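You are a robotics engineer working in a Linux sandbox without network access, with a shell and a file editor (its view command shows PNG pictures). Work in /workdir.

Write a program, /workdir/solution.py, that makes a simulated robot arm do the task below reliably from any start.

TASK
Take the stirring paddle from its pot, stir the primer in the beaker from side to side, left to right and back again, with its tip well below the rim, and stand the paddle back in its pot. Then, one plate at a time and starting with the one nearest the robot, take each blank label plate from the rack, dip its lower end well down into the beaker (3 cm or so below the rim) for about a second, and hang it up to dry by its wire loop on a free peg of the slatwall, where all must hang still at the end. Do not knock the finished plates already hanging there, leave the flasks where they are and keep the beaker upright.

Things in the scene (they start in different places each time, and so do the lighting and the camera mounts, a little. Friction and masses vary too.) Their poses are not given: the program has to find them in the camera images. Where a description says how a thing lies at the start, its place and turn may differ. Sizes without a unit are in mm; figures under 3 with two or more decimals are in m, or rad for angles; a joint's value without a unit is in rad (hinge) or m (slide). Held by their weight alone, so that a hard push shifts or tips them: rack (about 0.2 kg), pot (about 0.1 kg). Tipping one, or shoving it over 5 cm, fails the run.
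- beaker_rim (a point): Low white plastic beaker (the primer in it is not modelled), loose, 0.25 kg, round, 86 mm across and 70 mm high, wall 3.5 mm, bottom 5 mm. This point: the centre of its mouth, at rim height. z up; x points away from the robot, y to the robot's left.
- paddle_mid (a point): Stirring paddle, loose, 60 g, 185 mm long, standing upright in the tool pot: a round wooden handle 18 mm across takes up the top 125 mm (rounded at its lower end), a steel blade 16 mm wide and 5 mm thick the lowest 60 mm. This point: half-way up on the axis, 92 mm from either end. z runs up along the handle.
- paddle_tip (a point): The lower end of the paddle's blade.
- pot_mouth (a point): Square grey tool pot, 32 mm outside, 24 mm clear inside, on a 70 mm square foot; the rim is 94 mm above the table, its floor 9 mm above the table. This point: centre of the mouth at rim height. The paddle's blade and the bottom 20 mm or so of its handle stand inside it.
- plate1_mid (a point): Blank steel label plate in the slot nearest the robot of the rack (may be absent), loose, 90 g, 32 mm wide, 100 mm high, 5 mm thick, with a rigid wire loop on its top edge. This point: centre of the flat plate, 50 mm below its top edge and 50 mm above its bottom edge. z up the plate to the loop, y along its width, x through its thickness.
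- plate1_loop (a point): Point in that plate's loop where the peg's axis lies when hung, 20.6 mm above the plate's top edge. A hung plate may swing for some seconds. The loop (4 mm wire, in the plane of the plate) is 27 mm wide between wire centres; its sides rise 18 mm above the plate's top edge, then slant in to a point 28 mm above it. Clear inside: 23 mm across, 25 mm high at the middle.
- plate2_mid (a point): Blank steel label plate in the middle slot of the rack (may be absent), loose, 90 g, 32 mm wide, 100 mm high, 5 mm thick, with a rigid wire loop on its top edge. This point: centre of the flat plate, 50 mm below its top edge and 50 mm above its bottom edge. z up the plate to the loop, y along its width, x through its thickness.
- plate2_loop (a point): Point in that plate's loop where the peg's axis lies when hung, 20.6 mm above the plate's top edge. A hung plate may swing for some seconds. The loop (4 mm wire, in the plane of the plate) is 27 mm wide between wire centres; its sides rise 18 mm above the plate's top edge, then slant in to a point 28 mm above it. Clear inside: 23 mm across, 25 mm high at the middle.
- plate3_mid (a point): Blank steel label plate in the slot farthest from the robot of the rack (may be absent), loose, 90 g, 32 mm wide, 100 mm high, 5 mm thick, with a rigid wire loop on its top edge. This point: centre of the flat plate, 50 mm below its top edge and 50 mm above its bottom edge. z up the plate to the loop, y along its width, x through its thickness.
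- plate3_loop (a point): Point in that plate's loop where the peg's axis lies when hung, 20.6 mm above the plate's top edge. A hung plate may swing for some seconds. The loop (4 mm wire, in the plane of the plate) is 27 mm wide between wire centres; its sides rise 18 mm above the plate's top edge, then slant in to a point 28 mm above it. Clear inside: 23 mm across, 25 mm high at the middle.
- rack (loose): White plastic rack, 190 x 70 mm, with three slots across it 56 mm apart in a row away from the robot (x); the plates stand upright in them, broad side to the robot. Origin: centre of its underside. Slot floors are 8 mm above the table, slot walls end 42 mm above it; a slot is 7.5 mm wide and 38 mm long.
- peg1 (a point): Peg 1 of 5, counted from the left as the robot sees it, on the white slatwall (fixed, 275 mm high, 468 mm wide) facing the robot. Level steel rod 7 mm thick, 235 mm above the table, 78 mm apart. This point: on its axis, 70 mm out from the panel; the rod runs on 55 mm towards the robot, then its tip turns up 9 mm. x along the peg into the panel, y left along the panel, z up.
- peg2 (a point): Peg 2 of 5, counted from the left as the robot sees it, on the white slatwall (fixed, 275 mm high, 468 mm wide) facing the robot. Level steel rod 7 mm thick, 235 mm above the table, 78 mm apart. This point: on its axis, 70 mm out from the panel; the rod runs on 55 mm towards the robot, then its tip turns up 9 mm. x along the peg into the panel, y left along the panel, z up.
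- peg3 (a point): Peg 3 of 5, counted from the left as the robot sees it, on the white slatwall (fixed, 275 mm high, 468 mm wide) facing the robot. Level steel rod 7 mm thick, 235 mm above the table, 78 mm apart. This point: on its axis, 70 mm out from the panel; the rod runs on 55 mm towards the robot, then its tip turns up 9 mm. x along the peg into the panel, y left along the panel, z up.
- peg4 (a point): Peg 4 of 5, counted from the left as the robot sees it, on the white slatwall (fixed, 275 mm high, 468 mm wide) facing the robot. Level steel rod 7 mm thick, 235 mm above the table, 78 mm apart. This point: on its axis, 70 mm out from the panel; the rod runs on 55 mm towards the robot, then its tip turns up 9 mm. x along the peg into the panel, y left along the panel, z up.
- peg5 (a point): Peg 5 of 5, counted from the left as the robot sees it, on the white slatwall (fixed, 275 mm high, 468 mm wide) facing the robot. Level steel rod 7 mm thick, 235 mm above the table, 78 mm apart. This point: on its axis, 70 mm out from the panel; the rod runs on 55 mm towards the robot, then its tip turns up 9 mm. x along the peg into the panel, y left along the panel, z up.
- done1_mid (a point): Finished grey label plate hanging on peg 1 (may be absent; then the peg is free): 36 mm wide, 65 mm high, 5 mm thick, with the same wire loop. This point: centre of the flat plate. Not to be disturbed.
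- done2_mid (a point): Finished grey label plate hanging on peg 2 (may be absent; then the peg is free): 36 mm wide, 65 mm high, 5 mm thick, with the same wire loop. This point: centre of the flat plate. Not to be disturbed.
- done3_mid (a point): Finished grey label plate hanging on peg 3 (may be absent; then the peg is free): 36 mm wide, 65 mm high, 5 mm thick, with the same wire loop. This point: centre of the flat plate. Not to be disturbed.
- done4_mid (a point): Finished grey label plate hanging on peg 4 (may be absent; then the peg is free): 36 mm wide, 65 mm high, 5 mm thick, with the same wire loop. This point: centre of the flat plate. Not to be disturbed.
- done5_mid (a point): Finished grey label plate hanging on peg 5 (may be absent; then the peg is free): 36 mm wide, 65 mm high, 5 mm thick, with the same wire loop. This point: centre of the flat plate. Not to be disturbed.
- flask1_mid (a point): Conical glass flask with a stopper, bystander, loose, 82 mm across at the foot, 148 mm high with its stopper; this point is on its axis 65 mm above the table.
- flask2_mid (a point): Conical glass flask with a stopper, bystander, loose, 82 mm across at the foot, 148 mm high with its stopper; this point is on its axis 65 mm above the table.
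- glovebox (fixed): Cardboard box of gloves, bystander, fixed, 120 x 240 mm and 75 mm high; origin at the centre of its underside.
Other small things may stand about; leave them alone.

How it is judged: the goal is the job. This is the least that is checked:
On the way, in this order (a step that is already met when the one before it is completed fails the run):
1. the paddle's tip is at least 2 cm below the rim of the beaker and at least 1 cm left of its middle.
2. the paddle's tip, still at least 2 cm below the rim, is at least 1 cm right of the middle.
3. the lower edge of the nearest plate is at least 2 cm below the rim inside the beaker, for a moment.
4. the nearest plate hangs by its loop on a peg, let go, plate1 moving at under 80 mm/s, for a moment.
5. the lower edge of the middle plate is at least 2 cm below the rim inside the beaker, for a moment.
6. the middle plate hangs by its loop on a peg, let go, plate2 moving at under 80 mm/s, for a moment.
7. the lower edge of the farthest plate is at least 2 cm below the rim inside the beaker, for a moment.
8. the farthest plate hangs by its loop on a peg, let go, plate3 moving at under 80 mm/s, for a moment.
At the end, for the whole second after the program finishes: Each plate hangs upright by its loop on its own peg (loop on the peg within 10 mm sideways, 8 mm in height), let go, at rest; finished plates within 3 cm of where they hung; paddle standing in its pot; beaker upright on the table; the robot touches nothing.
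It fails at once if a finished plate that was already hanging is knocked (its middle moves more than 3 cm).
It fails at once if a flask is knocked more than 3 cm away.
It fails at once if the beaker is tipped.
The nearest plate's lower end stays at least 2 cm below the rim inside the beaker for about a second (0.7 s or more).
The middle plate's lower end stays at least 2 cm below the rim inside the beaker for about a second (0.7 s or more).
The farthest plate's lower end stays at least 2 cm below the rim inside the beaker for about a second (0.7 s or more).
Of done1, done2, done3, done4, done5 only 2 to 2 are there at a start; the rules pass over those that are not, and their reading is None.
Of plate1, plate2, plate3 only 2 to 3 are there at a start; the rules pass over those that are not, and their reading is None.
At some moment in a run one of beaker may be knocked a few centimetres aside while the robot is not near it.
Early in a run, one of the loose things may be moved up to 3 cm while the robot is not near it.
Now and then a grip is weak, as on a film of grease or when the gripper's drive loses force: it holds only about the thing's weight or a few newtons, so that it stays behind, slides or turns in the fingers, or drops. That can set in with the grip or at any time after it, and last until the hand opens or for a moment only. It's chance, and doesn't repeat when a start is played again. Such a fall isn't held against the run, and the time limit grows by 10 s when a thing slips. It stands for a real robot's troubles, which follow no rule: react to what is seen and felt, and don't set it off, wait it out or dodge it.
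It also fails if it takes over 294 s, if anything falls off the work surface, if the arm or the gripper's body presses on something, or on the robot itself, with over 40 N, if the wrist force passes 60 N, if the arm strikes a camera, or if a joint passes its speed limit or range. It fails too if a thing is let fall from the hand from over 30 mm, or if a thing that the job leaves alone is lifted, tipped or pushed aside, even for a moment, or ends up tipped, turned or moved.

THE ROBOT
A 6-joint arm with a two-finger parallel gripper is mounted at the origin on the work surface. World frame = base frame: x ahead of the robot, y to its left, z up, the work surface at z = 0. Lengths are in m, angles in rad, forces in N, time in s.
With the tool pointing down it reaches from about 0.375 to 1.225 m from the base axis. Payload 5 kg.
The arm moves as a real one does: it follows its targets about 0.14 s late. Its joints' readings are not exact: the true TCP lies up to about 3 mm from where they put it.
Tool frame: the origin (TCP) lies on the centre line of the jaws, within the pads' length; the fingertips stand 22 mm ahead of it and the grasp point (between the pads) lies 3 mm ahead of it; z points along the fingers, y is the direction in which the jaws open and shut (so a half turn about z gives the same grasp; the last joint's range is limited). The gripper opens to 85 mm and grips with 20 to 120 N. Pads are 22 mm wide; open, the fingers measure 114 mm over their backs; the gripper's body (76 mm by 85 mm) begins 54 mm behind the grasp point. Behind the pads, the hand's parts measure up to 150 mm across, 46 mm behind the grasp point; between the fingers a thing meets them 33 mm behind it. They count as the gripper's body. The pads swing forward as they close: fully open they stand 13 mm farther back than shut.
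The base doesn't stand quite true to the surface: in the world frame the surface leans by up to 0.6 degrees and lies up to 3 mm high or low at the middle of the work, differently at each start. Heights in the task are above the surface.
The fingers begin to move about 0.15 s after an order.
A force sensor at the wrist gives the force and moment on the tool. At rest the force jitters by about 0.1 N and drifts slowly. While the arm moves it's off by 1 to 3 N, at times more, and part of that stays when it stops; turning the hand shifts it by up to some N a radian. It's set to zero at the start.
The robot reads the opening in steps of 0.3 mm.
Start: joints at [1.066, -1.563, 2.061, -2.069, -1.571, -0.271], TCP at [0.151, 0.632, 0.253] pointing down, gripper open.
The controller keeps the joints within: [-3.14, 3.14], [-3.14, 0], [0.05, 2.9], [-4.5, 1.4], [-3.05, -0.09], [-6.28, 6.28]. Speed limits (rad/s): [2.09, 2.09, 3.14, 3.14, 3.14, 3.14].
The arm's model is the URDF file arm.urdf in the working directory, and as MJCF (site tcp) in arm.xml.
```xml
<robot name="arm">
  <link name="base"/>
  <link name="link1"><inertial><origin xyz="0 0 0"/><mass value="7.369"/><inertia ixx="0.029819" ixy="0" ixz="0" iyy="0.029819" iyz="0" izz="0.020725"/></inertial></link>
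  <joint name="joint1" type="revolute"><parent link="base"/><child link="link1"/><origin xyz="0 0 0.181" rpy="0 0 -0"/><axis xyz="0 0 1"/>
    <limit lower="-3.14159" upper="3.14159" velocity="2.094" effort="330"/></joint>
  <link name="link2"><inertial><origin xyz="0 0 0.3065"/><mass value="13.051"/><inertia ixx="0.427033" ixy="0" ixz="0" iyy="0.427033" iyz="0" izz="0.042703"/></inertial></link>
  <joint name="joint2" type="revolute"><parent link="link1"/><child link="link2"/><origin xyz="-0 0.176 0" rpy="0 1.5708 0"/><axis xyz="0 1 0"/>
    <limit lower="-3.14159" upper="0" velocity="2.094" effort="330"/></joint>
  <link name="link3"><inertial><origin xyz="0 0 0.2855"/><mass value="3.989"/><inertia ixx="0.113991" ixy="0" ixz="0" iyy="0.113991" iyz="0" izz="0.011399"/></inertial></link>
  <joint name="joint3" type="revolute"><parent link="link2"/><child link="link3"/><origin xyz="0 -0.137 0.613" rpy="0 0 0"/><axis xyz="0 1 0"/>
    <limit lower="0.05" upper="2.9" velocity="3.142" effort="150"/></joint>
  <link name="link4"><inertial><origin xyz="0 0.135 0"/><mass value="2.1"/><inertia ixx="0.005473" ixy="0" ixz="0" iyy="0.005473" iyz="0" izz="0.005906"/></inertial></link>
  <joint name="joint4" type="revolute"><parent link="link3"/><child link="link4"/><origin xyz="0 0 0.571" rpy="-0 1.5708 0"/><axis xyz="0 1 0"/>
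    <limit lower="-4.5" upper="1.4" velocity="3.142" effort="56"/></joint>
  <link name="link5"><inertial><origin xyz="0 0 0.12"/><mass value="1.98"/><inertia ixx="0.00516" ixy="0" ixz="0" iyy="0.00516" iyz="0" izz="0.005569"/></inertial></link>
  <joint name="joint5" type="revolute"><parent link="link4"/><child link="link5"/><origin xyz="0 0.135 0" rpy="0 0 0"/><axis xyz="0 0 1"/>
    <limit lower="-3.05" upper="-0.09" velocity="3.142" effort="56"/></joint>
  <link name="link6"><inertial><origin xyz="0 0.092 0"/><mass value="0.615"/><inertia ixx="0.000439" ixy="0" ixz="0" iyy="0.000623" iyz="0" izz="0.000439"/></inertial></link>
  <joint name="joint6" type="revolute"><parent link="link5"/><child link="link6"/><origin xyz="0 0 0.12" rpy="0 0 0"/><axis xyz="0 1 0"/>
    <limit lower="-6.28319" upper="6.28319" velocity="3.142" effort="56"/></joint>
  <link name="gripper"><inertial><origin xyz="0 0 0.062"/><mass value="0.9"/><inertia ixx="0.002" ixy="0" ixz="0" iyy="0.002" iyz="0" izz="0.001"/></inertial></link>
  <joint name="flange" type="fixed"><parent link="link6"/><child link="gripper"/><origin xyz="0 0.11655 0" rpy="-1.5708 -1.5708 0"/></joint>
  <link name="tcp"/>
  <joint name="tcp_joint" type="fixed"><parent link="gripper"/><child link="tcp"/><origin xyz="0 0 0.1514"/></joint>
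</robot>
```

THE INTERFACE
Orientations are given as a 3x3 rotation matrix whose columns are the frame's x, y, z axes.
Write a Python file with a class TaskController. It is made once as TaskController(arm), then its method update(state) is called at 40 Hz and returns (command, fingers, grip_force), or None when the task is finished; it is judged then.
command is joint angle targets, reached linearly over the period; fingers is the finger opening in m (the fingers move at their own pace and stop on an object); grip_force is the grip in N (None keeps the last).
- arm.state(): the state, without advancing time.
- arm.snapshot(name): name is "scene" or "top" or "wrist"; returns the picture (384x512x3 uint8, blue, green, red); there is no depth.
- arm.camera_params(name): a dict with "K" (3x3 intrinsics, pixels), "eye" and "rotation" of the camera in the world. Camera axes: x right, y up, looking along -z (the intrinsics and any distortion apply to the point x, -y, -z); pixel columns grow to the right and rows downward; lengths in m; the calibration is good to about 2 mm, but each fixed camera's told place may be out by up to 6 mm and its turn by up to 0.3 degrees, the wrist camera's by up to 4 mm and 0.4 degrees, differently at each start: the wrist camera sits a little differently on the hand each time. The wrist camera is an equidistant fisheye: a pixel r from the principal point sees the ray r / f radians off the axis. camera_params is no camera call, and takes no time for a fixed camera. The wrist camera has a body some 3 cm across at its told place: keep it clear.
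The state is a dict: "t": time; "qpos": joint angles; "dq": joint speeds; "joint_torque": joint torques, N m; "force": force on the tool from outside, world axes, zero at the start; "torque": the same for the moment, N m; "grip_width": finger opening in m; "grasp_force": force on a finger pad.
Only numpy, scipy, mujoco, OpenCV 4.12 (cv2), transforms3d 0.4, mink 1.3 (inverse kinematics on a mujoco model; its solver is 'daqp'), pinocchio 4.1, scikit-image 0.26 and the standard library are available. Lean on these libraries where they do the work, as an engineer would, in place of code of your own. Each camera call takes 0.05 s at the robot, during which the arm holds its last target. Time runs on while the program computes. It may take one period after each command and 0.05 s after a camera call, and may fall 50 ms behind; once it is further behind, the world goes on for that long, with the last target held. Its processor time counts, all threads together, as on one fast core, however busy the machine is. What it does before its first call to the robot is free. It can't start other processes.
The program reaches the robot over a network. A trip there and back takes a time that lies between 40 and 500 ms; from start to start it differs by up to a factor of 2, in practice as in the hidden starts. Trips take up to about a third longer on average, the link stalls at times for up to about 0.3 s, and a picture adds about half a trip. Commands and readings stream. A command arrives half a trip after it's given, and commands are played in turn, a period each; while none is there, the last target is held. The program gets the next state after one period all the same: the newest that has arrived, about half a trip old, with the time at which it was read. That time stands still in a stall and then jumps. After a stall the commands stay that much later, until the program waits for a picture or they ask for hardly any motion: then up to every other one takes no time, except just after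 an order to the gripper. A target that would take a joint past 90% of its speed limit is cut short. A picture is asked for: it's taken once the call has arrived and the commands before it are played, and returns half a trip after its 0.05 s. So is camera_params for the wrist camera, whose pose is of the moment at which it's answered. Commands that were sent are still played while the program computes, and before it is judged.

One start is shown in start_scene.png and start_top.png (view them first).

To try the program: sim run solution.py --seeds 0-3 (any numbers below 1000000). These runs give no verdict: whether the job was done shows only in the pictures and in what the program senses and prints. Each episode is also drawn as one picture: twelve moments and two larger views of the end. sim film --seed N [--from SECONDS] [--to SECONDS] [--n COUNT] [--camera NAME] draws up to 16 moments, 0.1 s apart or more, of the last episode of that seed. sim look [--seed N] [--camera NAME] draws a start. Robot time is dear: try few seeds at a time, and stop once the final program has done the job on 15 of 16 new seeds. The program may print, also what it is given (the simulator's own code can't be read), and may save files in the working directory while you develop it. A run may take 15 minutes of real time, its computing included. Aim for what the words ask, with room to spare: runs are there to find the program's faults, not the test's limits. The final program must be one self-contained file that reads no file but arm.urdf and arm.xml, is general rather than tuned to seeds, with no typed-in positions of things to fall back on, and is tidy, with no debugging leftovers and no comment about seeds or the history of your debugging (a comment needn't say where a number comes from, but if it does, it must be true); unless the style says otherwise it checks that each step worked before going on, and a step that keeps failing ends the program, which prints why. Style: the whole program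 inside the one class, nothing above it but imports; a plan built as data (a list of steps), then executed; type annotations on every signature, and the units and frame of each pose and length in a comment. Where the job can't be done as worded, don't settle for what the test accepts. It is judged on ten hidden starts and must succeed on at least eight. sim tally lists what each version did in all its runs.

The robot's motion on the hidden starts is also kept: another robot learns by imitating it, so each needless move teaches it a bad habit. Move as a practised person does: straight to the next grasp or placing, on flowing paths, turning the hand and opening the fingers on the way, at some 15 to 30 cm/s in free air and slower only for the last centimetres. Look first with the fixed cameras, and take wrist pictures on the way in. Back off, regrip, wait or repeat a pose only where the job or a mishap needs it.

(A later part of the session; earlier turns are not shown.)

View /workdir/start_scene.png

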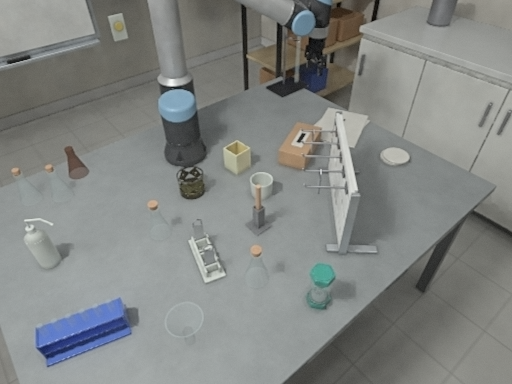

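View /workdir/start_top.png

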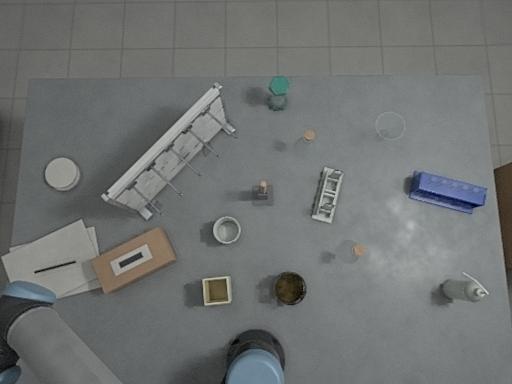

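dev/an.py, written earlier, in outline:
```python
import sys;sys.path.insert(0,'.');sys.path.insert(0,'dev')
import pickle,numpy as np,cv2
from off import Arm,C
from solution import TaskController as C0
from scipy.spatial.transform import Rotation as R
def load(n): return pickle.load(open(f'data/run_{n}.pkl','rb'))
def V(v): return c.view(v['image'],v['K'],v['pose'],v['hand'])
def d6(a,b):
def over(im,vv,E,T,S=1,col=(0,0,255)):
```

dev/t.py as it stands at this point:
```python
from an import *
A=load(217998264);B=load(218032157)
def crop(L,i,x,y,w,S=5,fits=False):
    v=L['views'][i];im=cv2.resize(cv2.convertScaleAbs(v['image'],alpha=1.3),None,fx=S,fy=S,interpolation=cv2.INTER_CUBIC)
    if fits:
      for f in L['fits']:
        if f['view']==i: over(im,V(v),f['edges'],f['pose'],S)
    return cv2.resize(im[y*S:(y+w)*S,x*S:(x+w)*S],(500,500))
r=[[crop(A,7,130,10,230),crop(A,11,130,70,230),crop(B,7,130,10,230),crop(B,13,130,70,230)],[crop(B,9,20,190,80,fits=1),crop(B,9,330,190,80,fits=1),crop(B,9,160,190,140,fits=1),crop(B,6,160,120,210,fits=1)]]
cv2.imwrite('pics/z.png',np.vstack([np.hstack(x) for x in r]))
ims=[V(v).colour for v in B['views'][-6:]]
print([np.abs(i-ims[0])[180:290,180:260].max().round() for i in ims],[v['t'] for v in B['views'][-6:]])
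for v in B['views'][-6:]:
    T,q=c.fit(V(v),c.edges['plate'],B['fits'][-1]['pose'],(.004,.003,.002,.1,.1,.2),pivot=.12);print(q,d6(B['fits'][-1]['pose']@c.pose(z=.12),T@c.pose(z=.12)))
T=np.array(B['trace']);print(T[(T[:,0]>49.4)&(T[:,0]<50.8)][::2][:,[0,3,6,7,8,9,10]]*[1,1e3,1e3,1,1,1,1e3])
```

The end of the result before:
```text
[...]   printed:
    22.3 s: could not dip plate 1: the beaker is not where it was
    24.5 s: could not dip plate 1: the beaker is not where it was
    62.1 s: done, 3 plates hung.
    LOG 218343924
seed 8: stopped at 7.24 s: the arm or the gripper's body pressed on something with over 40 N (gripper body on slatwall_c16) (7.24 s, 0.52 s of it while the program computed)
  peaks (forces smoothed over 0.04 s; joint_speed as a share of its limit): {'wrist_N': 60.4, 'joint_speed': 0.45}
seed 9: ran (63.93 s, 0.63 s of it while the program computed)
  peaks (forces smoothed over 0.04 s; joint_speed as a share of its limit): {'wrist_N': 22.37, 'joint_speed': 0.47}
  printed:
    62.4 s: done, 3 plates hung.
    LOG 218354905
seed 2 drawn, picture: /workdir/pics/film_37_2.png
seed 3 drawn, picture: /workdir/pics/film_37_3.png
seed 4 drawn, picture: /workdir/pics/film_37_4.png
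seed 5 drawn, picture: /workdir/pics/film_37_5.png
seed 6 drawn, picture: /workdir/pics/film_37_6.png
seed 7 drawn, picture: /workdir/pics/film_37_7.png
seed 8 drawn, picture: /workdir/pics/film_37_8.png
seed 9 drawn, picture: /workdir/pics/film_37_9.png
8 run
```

```bash
cd /workdir; for n in 218233901 218235064 218233922 218210860 218295256 218343924 218354905; do echo $n; python dev/an.py $n | awk '/slot wall/{printf "%s:%s ", $1, $(NF>0?8:0); next}' FS=' ' ; echo; done; python - <<'E'
import pickle,numpy as np
for n in (218233901,218235064,218233922,218210860,218295256,218343924,218354905):
    L=pickle.load(open(f'data/run_{n}.pkl','rb'))
    for nm in('slot wall','beaker','finished','pegs','rack','pot','plate','paddle'): print(n,nm,[(f['view'],round(f['score'],2)) if nm=='slot wall' else round(f['score'],2) for f in L['fits'] if f['name']==nm])
E
python dev/an.py 218343924 15 32 >/dev/null; cp pics/z.png pics/z1.png; python dev/an.py 218210860 >/dev/null; sim film --seed 8 --from 5 --to 7.2 --n 8
```

View /workdir/pics/z1.png

View /workdir/pics/film_37_8.png

```text
218233901
7:0.54 7:0.93 7:0.97 7:0.97 7:0.93 7:0.43 11:0.31 11:0.86 
218235064
7:0.94 7:0.93 7:0.33 7:0.95 7:0.7 7:0.06 11:0.42 11:0.93 
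218233922
7:0.09 7:0.6 7:-0.23 7:0.85 7:0.95 7:0.96 11:-0.04 11:0.8 
218210860
7:0.9 7:0.97 7:0.69 7:0.95 7:0.93 7:-0.0 
218295256
7:0.74 7:0.98 7:0.08 7:0.85 7:0.83 7:0.58 11:0.02 11:0.73 
218343924
7:0.38 7:0.75 7:-0.23 7:0.88 7:0.84 7:-0.12 17:0.38 17:0.75 17:0.59 17:0.83 21:0.4 21:0.69 
218354905
7:0.08 7:0.72 7:0.2 7:0.86 7:0.94 7:0.26 11:0.08 11:0.77 11:0.26 11:0.84 15:0.13 15:0.76 
218233901 slot wall [(7, 0.54), (7, 0.93), (7, 0.97), (7, 0.97), (7, 0.93), (7, 0.43), (11, 0.31), (11, 0.86)]
218233901 beaker [0.67, 0.67, 0.67]
218233901 finished [0.12, 0.42, 0.4, 0.09, 0.12]
218233901 pegs [0.64, 0.49, 0.55]
218233901 rack [0.81, 0.81]
218233901 pot [0.33, 0.52]
218233901 plate [0.59, 0.65, 0.44, 0.59, 0.66, 0.44]
218233901 paddle [0.79, 0.8]
218235064 slot wall [(7, 0.94), (7, 0.93), (7, 0.33), (7, 0.95), (7, 0.7), (7, 0.06), (11, 0.42), (11, 0.93)]
218235064 beaker [0.64, 0.61, 0.66]
218235064 finished [0.45, 0.06, -0.02, 0.12, 0.44]
218235064 pegs [0.64, 0.55, 0.5]
218235064 rack [0.75, 0.73]
218235064 pot [0.3, 0.54]
218235064 plate [0.64, 0.6, 0.45, 0.66, 0.58, 0.44]
218235064 paddle [0.78, 0.8]
218233922 slot wall [(7, 0.09), (7, 0.6), (7, -0.23), (7, 0.85), (7, 0.95), (7, 0.96), (11, -0.04), (11, 0.8)]
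218233922 beaker [0.62, 0.58, 0.56]
218233922 finished [0.34, 0.08, -0.03, 0.47, 0.01]
218233922 pegs [0.5, 0.54, 0.55]
218233922 rack [0.67, 0.79]
218233922 pot [0.39, 0.55]
218233922 plate [0.57, 0.54, 0.56, 0.57, 0.62, 0.56]
218233922 paddle [0.74, 0.73]
218210860 slot wall [(7, 0.9), (7, 0.97), (7, 0.69), (7, 0.95), (7, 0.93), (7, -0.0)]
218210860 beaker [0.66, 0.84]
218210860 finished [0.11, 0.46, -0.01, 0.46, 0.14]
218210860 pegs [0.45, 0.59]
218210860 rack [0.77]
218210860 pot [0.28, 0.55]
218210860 plate [0.59, 0.6, 0.66]
218210860 paddle [0.64, 0.65]
218295256 slot wall [(7, 0.74), (7, 0.98), (7, 0.08), (7, 0.85), (7, 0.83), (7, 0.58), (11, 0.02), (11, 0.73)]
218295256 beaker [0.65, 0.58, 0.57]
218295256 finished [0.51, 0.15, -0.04, 0.07, 0.38]
218295256 pegs [0.47, 0.47, 0.53]
218295256 rack [0.7, 0.79]
218295256 pot [0.29, 0.5]
218295256 plate [0.5, 0.56, 0.44, 0.49, 0.67, 0.53]
218295256 paddle [0.7, 0.67]
218343924 slot wall [(7, 0.38), (7, 0.75), (7, -0.23), (7, 0.88), (7, 0.84), (7, -0.12), (17, 0.38), (17, 0.75), (17, 0.59), (17, 0.83), (21, 0.4), (21, 0.69)]
218343924 beaker [0.65, 0.25, 0.15, 0.65, 0.65, 0.63]
218343924 finished [0.46, 0.07, -0.04, 0.18, 0.45]
218343924 pegs [0.61, 0.55, 0.57, 0.57]
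218343924 rack [0.59, 0.7, 0.74]
218343924 pot [0.3, 0.5]
218343924 plate [0.58, 0.67, 0.66, 0.61, 0.48, 0.69, 0.62, 0.42, 0.69, 0.53, 0.4]
218343924 paddle [0.77, 0.78]
218354905 slot wall [(7, 0.08), (7, 0.72), (7, 0.2), (7, 0.86), (7, 0.94), (7, 0.26), (11, 0.08), (11, 0.77), (11, 0.26), (11, 0.84), (15, 0.13), (15, 0.76)]
218354905 beaker [0.63, 0.62, 0.62, 0.53]
218354905 finished [0.08, 0.01, -0.06, 0.41, 0.43]
218354905 pegs [0.61, 0.54, 0.54, 0.5]
218354905 rack [0.61, 0.67, 0.79]
218354905 pot [0.26, 0.49]
218354905 plate [0.6, 0.6, 0.6, 0.57, 0.61, 0.65, 0.65, 0.54, 0.52]
218354905 paddle [0.63, 0.63]
picture: /workdir/pics/part_0_8.png
```

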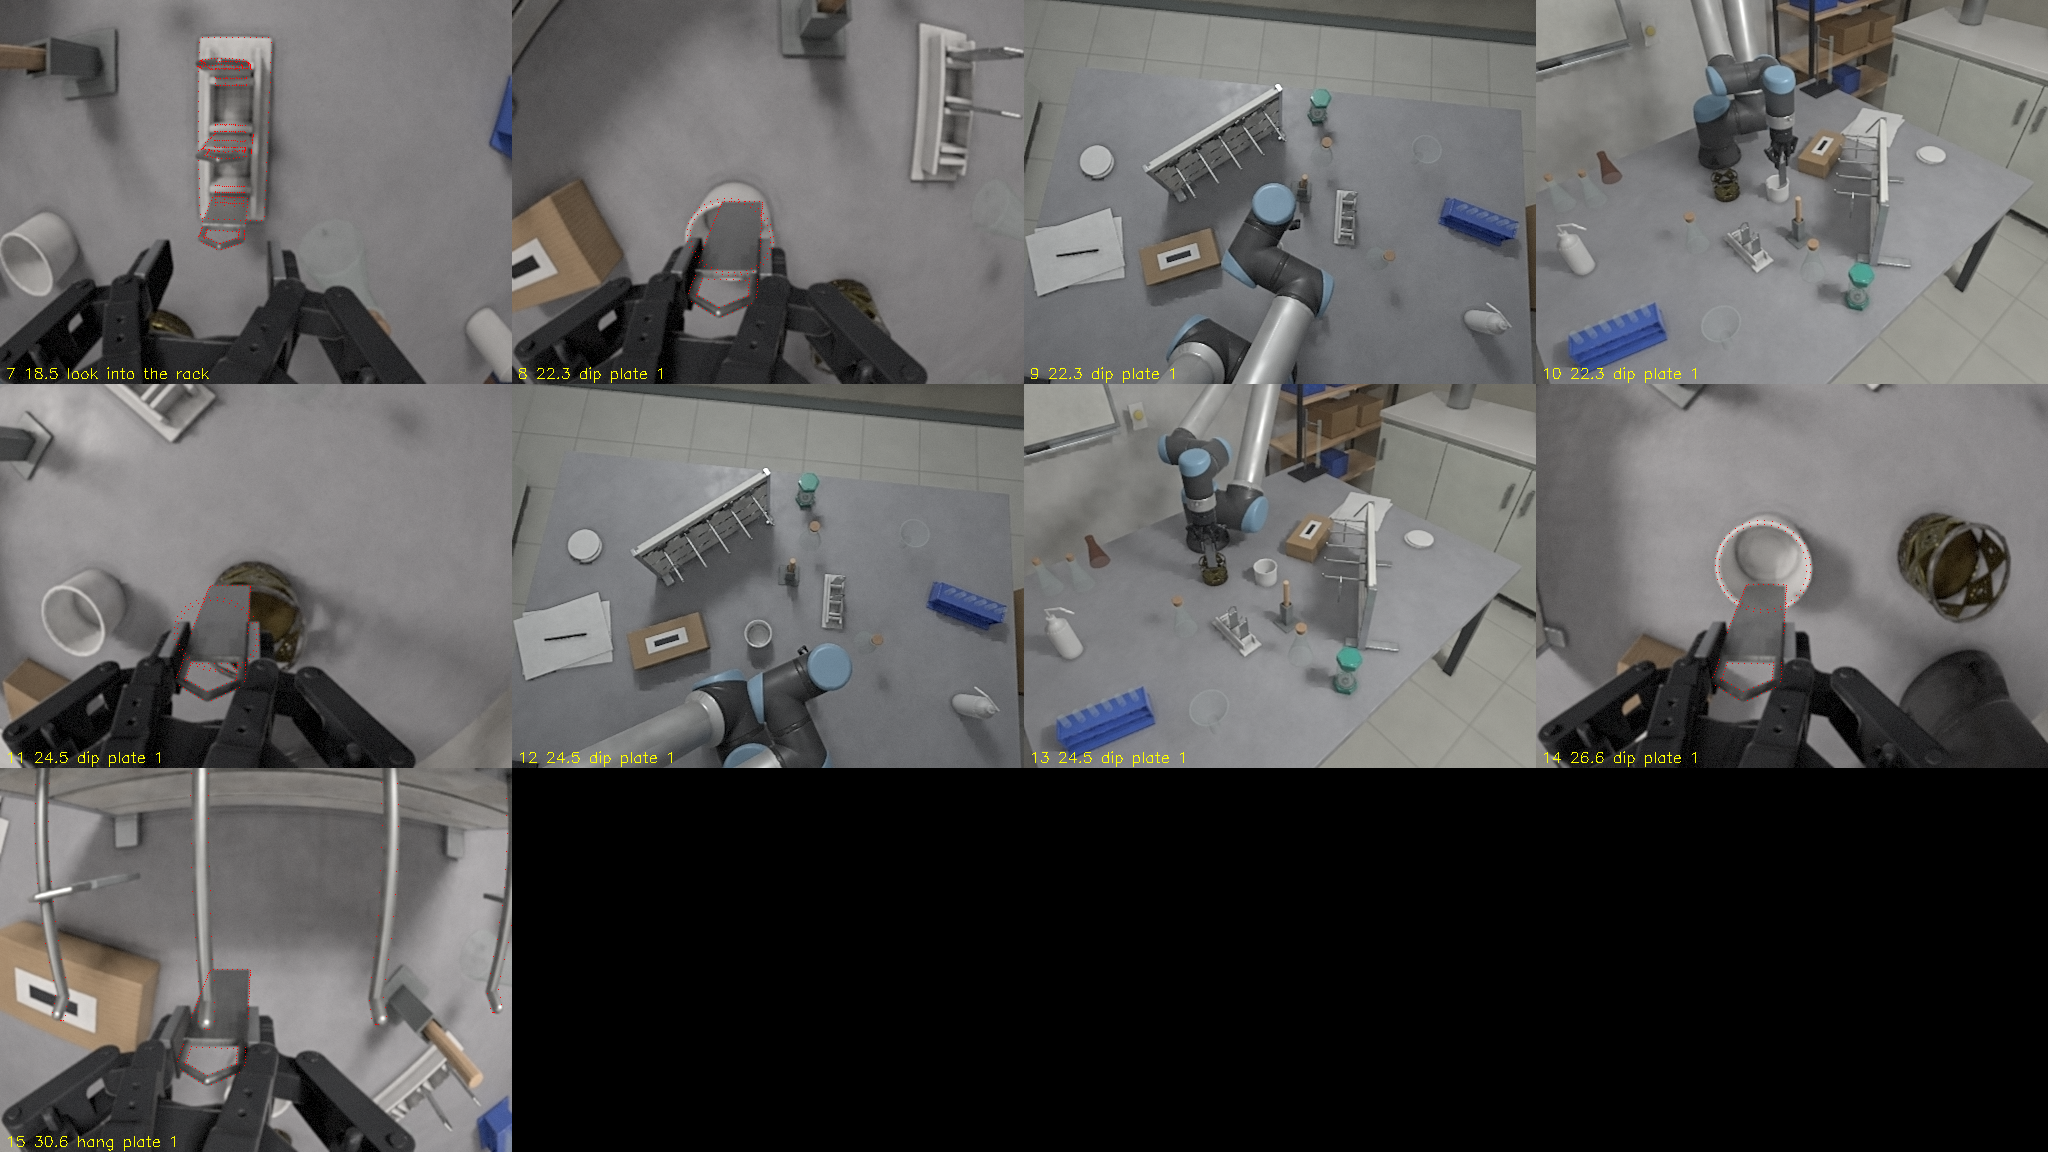

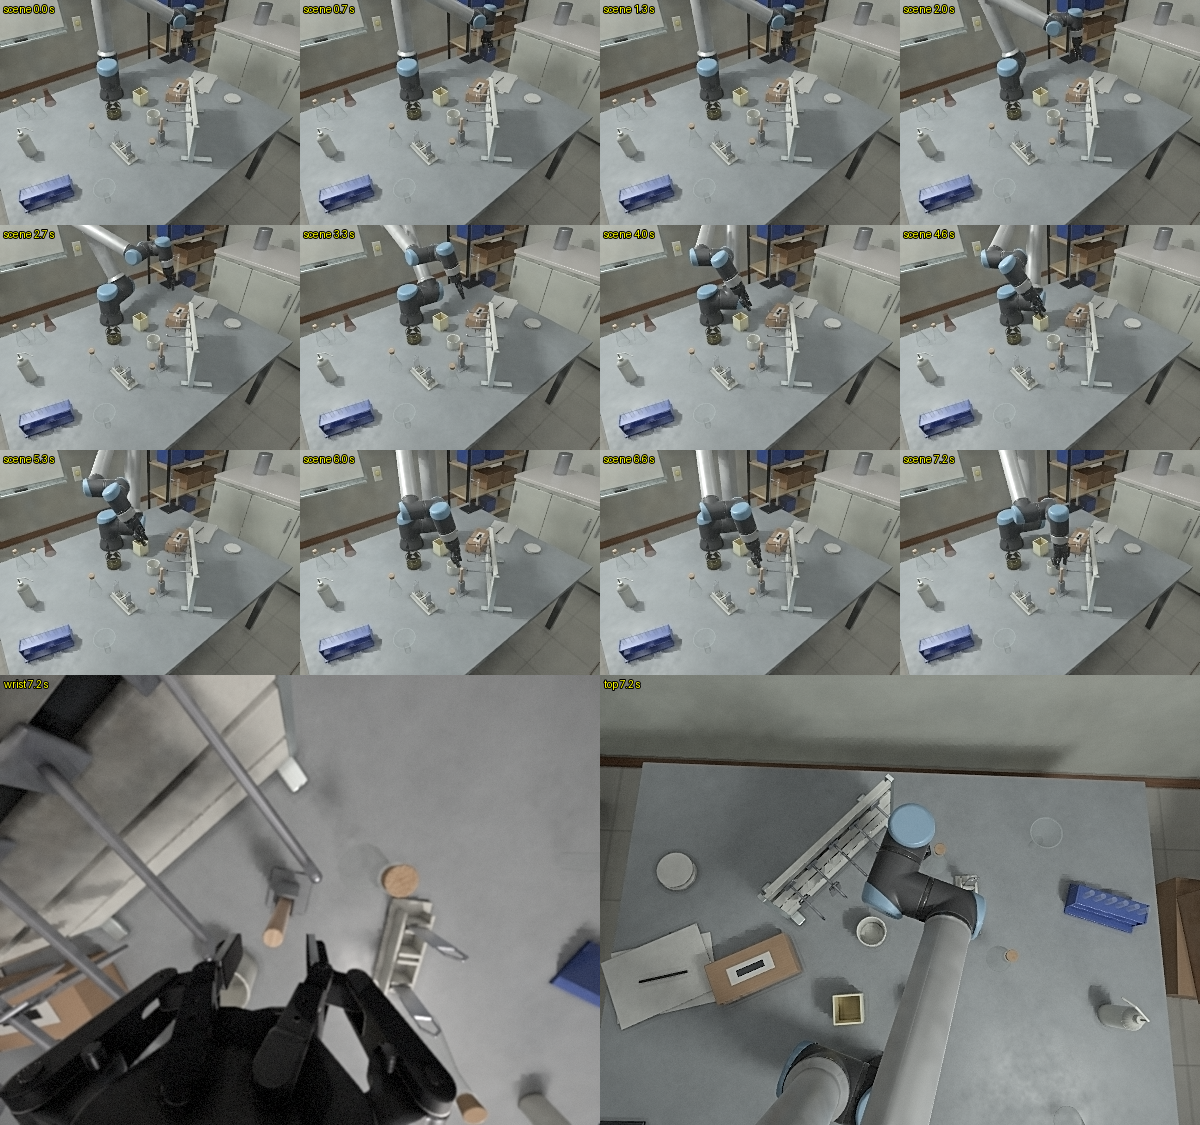

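```bash
cd /workdir; cat > dev/t.py <<'E'
from an import *
import glob
ims=[]
for p in sorted(glob.glob('data/run_*')):
    L=pickle.load(open(p,'rb'))
    for f in [f for f in L['fits'] if f['name']=='rack'][:2]:
        v=V(L['views'][f['view']]);out=[];g=v.colour.mean(2)
        def br(x,ys):
            u=c.project(v,c.apply(f['pose'],np.array([(x,y,.042) for y in ys])));return cv2.remap(g,np.float32(u[None]),None,1)[0]
        for x in c.SLOTS:
            ys=np.linspace(-.012,.012,9);w=[np.median(br(x+s,ys)) for s in(-.00675,.00675)];ref=br(x,[-.022,.022]).max()
            e=[c.edge_scores(v.fields[1],c.lay_edges(v,c.edges['slot wall'],f['pose']@c.pose(x+s,0,.008)),np.zeros((1,6)))[0] for s in(-.00675,.00675)]
            out.append('%.2f %.2f'%(min(w)/ref,min(e)))
        print(len(ims),p[9:18],' | '.join(out))
        u=c.project(v,c.apply(f['pose'],np.array([0,0,.06])));im=cv2.resize(cv2.getRectSubPix(L['views'][f['view']]['image'],(110,250),tuple(u)),None,fx=2,fy=2);cv2.putText(im,str(len(ims)),(5,20),0,.7,(0,0,255),2);ims.append(im)
while len(ims)%9: ims.append(ims[0]*0)
cv2.imwrite('pics/z.png',np.vstack([np.hstack(ims[j:j+9]) for j in range(0,len(ims),9)]))
E
python dev/t.py
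```

View /workdir/pics/z.png

```text
0 217998264 0.60 0.20 | 0.97 0.97 | 0.65 0.10
1 217998264 0.95 0.73 | 1.00 0.95 | 0.60 -0.21
2 218032157 0.69 0.14 | 0.69 0.03 | 0.72 -0.25
3 218032157 0.96 0.46 | 0.65 0.04 | 0.68 -0.04
4 218210860 0.99 0.90 | 0.62 -0.15 | 0.55 -0.05
5 218233901 0.67 0.41 | 1.03 0.97 | 0.87 0.34
6 218233901 1.01 0.91 | 0.56 0.27 | 0.68 0.33
7 218233922 0.59 0.09 | 0.55 -0.58 | 0.70 0.95
8 218233922 1.01 0.76 | 0.58 -0.08 | 0.70 0.88
9 218235064 0.99 0.93 | 0.65 0.28 | 0.52 -0.35
10 218235064 0.98 0.91 | 0.42 -0.18 | 0.69 0.44
11 218295256 1.03 0.73 | 0.59 -0.51 | 0.62 0.29
12 218295256 1.10 0.89 | 1.04 0.83 | 0.57 0.00
13 218343924 0.61 0.26 | 0.65 -0.23 | 0.55 -0.11
14 218343924 0.76 0.21 | 0.62 0.39 | 0.82 0.49
15 218354905 0.64 0.09 | 0.62 -0.30 | 0.74 0.20
16 218354905 0.84 0.64 | 0.63 0.09 | 0.60 -0.26
```

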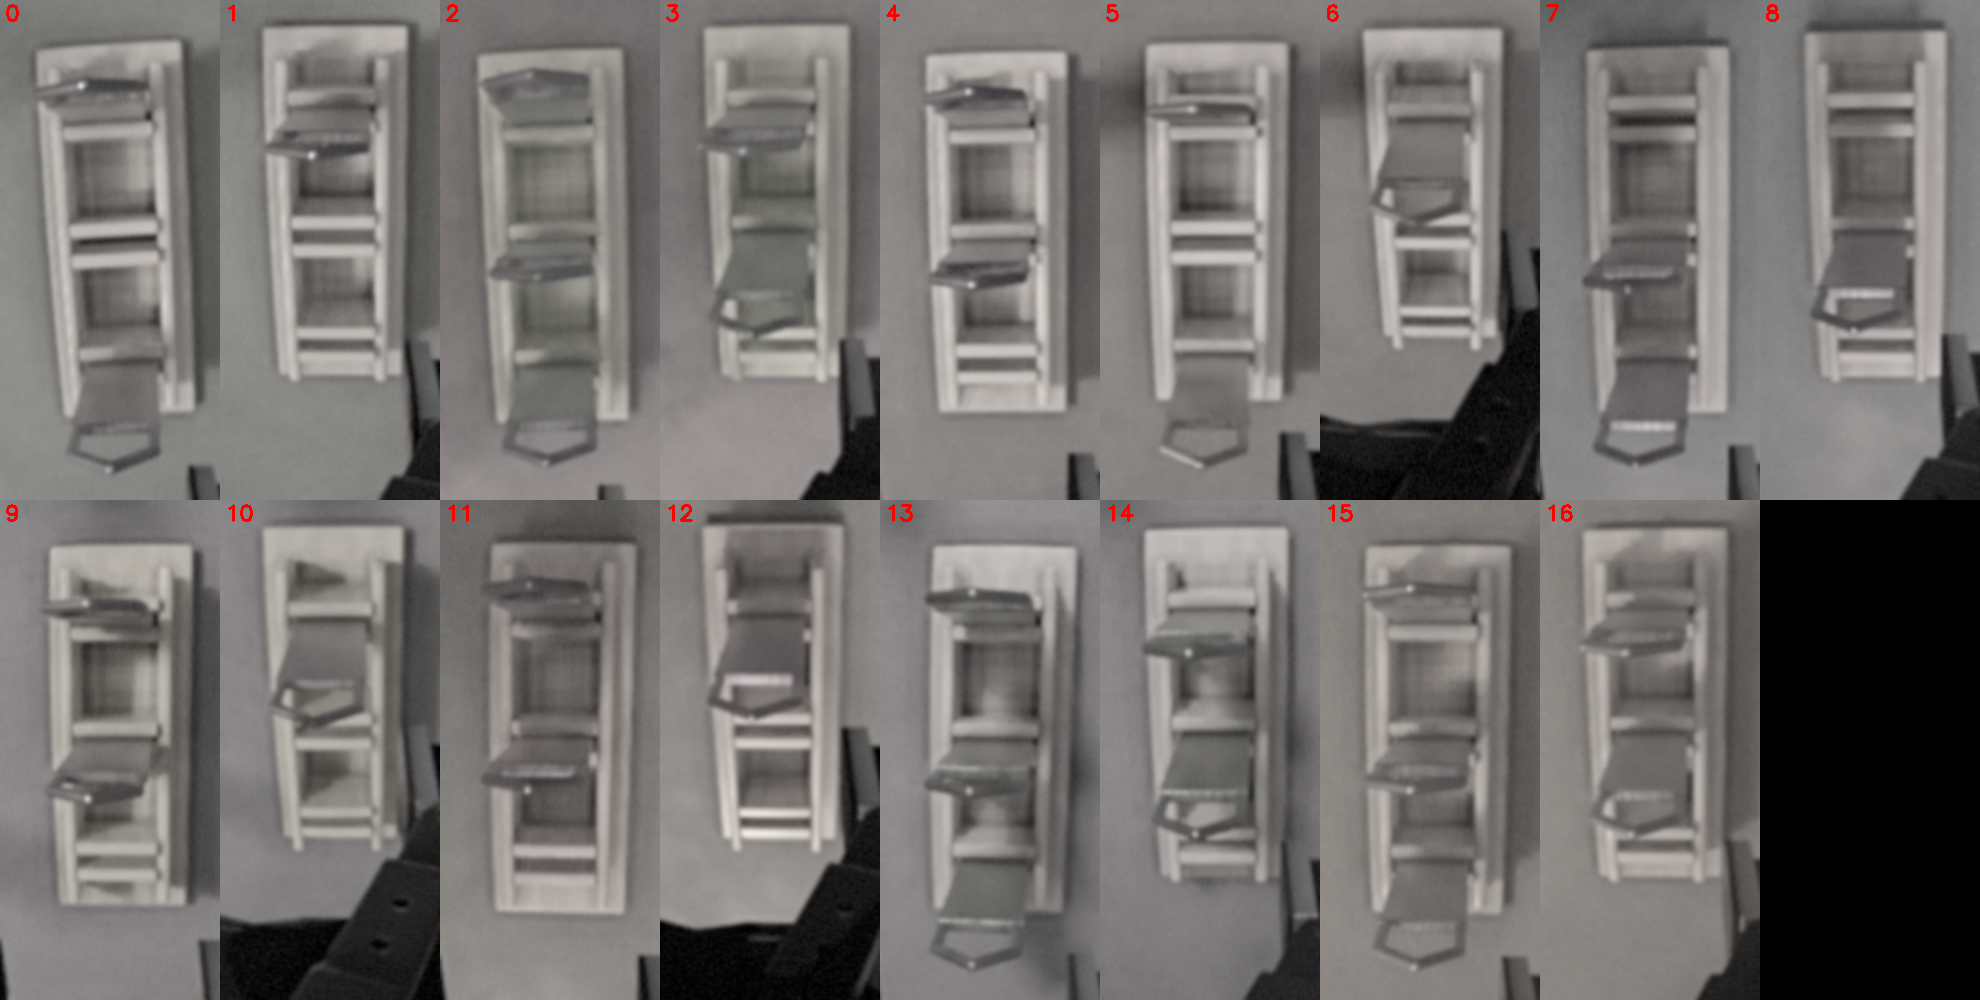

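```bash
cd /workdir; cat > dev/sm.py <<'E'
from an import *
import glob
ns=sys.argv[1:] or [p[9:-4] for p in sorted(glob.glob('data/run_*'))]
for n in ns:
    L=load(n);T=np.array(L['trace']);st=lambda t:[d for s,d in L['steps'] if s<=t+1e-6][-1]
    F=np.linalg.norm(T[:,7:10],axis=1);ev=[];last=-9
    for i in np.where(F>7.5)[0]:
        if T[i,0]-last>1: j=i+F[i:i+20].argmax();ev.append('%.1f %s %s'%(T[i,0],st(T[i,0])[:9],T[j,7:10].round()))
        last=T[i,0]
    h=T[:,13]>0;sl=[];
    for f in L['fits']:
        if f['name'] in('plate','paddle'):
            pv=c.pose(z=f['k'].get('pivot',0));d=d6(f['guess']@pv,f['pose']@pv)
            if abs(d[:3]).max()>3 or abs(d[3:]).max()>2.5 or f['score']<.38: sl.append('%.1f %s %.2f %s'%(L['views'][f['view']]['t'],f['name'],f['score'],d))
    low=T[h&(T[:,11]<40),0]
    mn={k:round(min([f['score'] for f in L['fits'] if f['name']==k] or [9]),2) for k in('pads','pegs','rack','beaker','handle top')}
    print(n,'T=%.0f'%T[-1,0],'weak',low[[0,-1]] if len(low) else '',mn,'\n   F:',' ; '.join(e for e in ev),'\n   held:',' ; '.join(sl))
E
python dev/sm.py
```

```text
217998264 T=52 weak  {'pads': 0.85, 'pegs': 0.49, 'rack': 0.74, 'beaker': 0.64, 'handle top': 0.87} 
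   F: 7.2 take the  [-0.  1.  8.] ; 15.7 stand the [-1.  1. 21.] ; 19.8 take plat [ 0.  1. 14.] ; 29.3 hang plat [-11.   6.  30.] 
   held: 
218032157 T=68 weak  {'pads': 0.83, 'pegs': 0.38, 'rack': 0.58, 'beaker': 0.44, 'handle top': 0.82} 
   F: 7.4 take the  [-2.  1.  8.] ; 16.6 stand the [-3.  2. 22.] ; 21.2 take plat [-2.  2. 14.] ; 28.6 hang plat [ -7. -10.  -6.] ; 31.1 hang plat [-4. -5. -5.] ; 35.4 hang plat [-8.  3. 15.] ; 50.4 hang plat [-9.  2. 18.] ; 56.1 take plat [-2.  0.  7.] ; 65.6 hang plat [-8.  3. 14.] 
   held: 
218210860 T=32 weak  {'pads': 0.84, 'pegs': 0.45, 'rack': 0.77, 'beaker': 0.66, 'handle top': 0.84} 
   F: 30.1 hang plat [-3.  3.  8.] 
   held: 9.9 paddle 0.64 [ 1.1  0.   3.6 -0.   0.4 -0. ]
218233901 T=46 weak [23.35  29.642] {'pads': 0.78, 'pegs': 0.49, 'rack': 0.81, 'beaker': 0.67, 'handle top': 0.87} 
   F: 20.9 take plat [-2.  1.  8.] ; 43.5 hang plat [-5.  3. 11.] 
   held: 
218233922 T=44 weak  {'pads': 0.82, 'pegs': 0.5, 'rack': 0.67, 'beaker': 0.56, 'handle top': 0.87} 
   F: 7.2 take the  [-1.  1.  8.] ; 19.8 take plat [ 0.  2. 14.] ; 28.3 hang plat [-4.  1. 11.] ; 33.2 take plat [-1.  2.  8.] ; 42.0 hang plat [-4.  1. 12.] 
   held: 
218235064 T=45 weak  {'pads': 0.82, 'pegs': 0.5, 'rack': 0.73, 'beaker': 0.61, 'handle top': 0.87} 
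   F: 28.4 hang plat [-5.  3. 10.] ; 42.5 hang plat [-5.  4. 11.] 
   held: 9.2 paddle 0.78 [-1.4 -0.  -4.3 -0.  -1.4 -0. ]
218295256 T=46 weak  {'pads': 0.85, 'pegs': 0.47, 'rack': 0.7, 'beaker': 0.57, 'handle top': 0.83} 
   F: 21.5 take plat [ 0.  1. 14.] ; 30.0 hang plat [-4.  3.  8.] ; 35.0 take plat [-1.  2. 15.] ; 43.8 hang plat [-5.  3. 11.] 
   held: 
218343924 T=62 weak [38.608 38.717] {'pads': 0.84, 'pegs': 0.55, 'rack': 0.59, 'beaker': 0.15, 'handle top': 0.87} 
   F: 7.5 take the  [-1.  1.  8.] ; 20.0 take plat [-1.  2. 16.] ; 33.0 hang plat [-4.  1. 10.] ; 38.0 take plat [-1.  1. 13.] ; 46.5 hang plat [-4.  1. 10.] ; 51.3 take plat [-0.  2. 13.] ; 60.1 hang plat [-4.  2.  8.] 
   held: 40.4 plate 0.69 [-1.3  0.  -4.2 -0.   0.2  0. ]
218354905 T=62 weak  {'pads': 0.77, 'pegs': 0.5, 'rack': 0.61, 'beaker': 0.53, 'handle top': 0.8} 
   F: 7.2 take the  [-1. -1.  8.] ; 20.3 take plat [-1.  1. 14.] ; 29.5 hang plat [-5.  1.  9.] ; 34.9 take plat [-1.  1. 14.] ; 44.7 hang plat [-4.  1.  9.] ; 50.3 take plat [-1.  1. 13.] ; 60.1 hang plat [-8.  1. 22.] 
   held: 9.5 paddle 0.63 [-4.5  0.  -4.5 -0.  -1.  -0. ]
```

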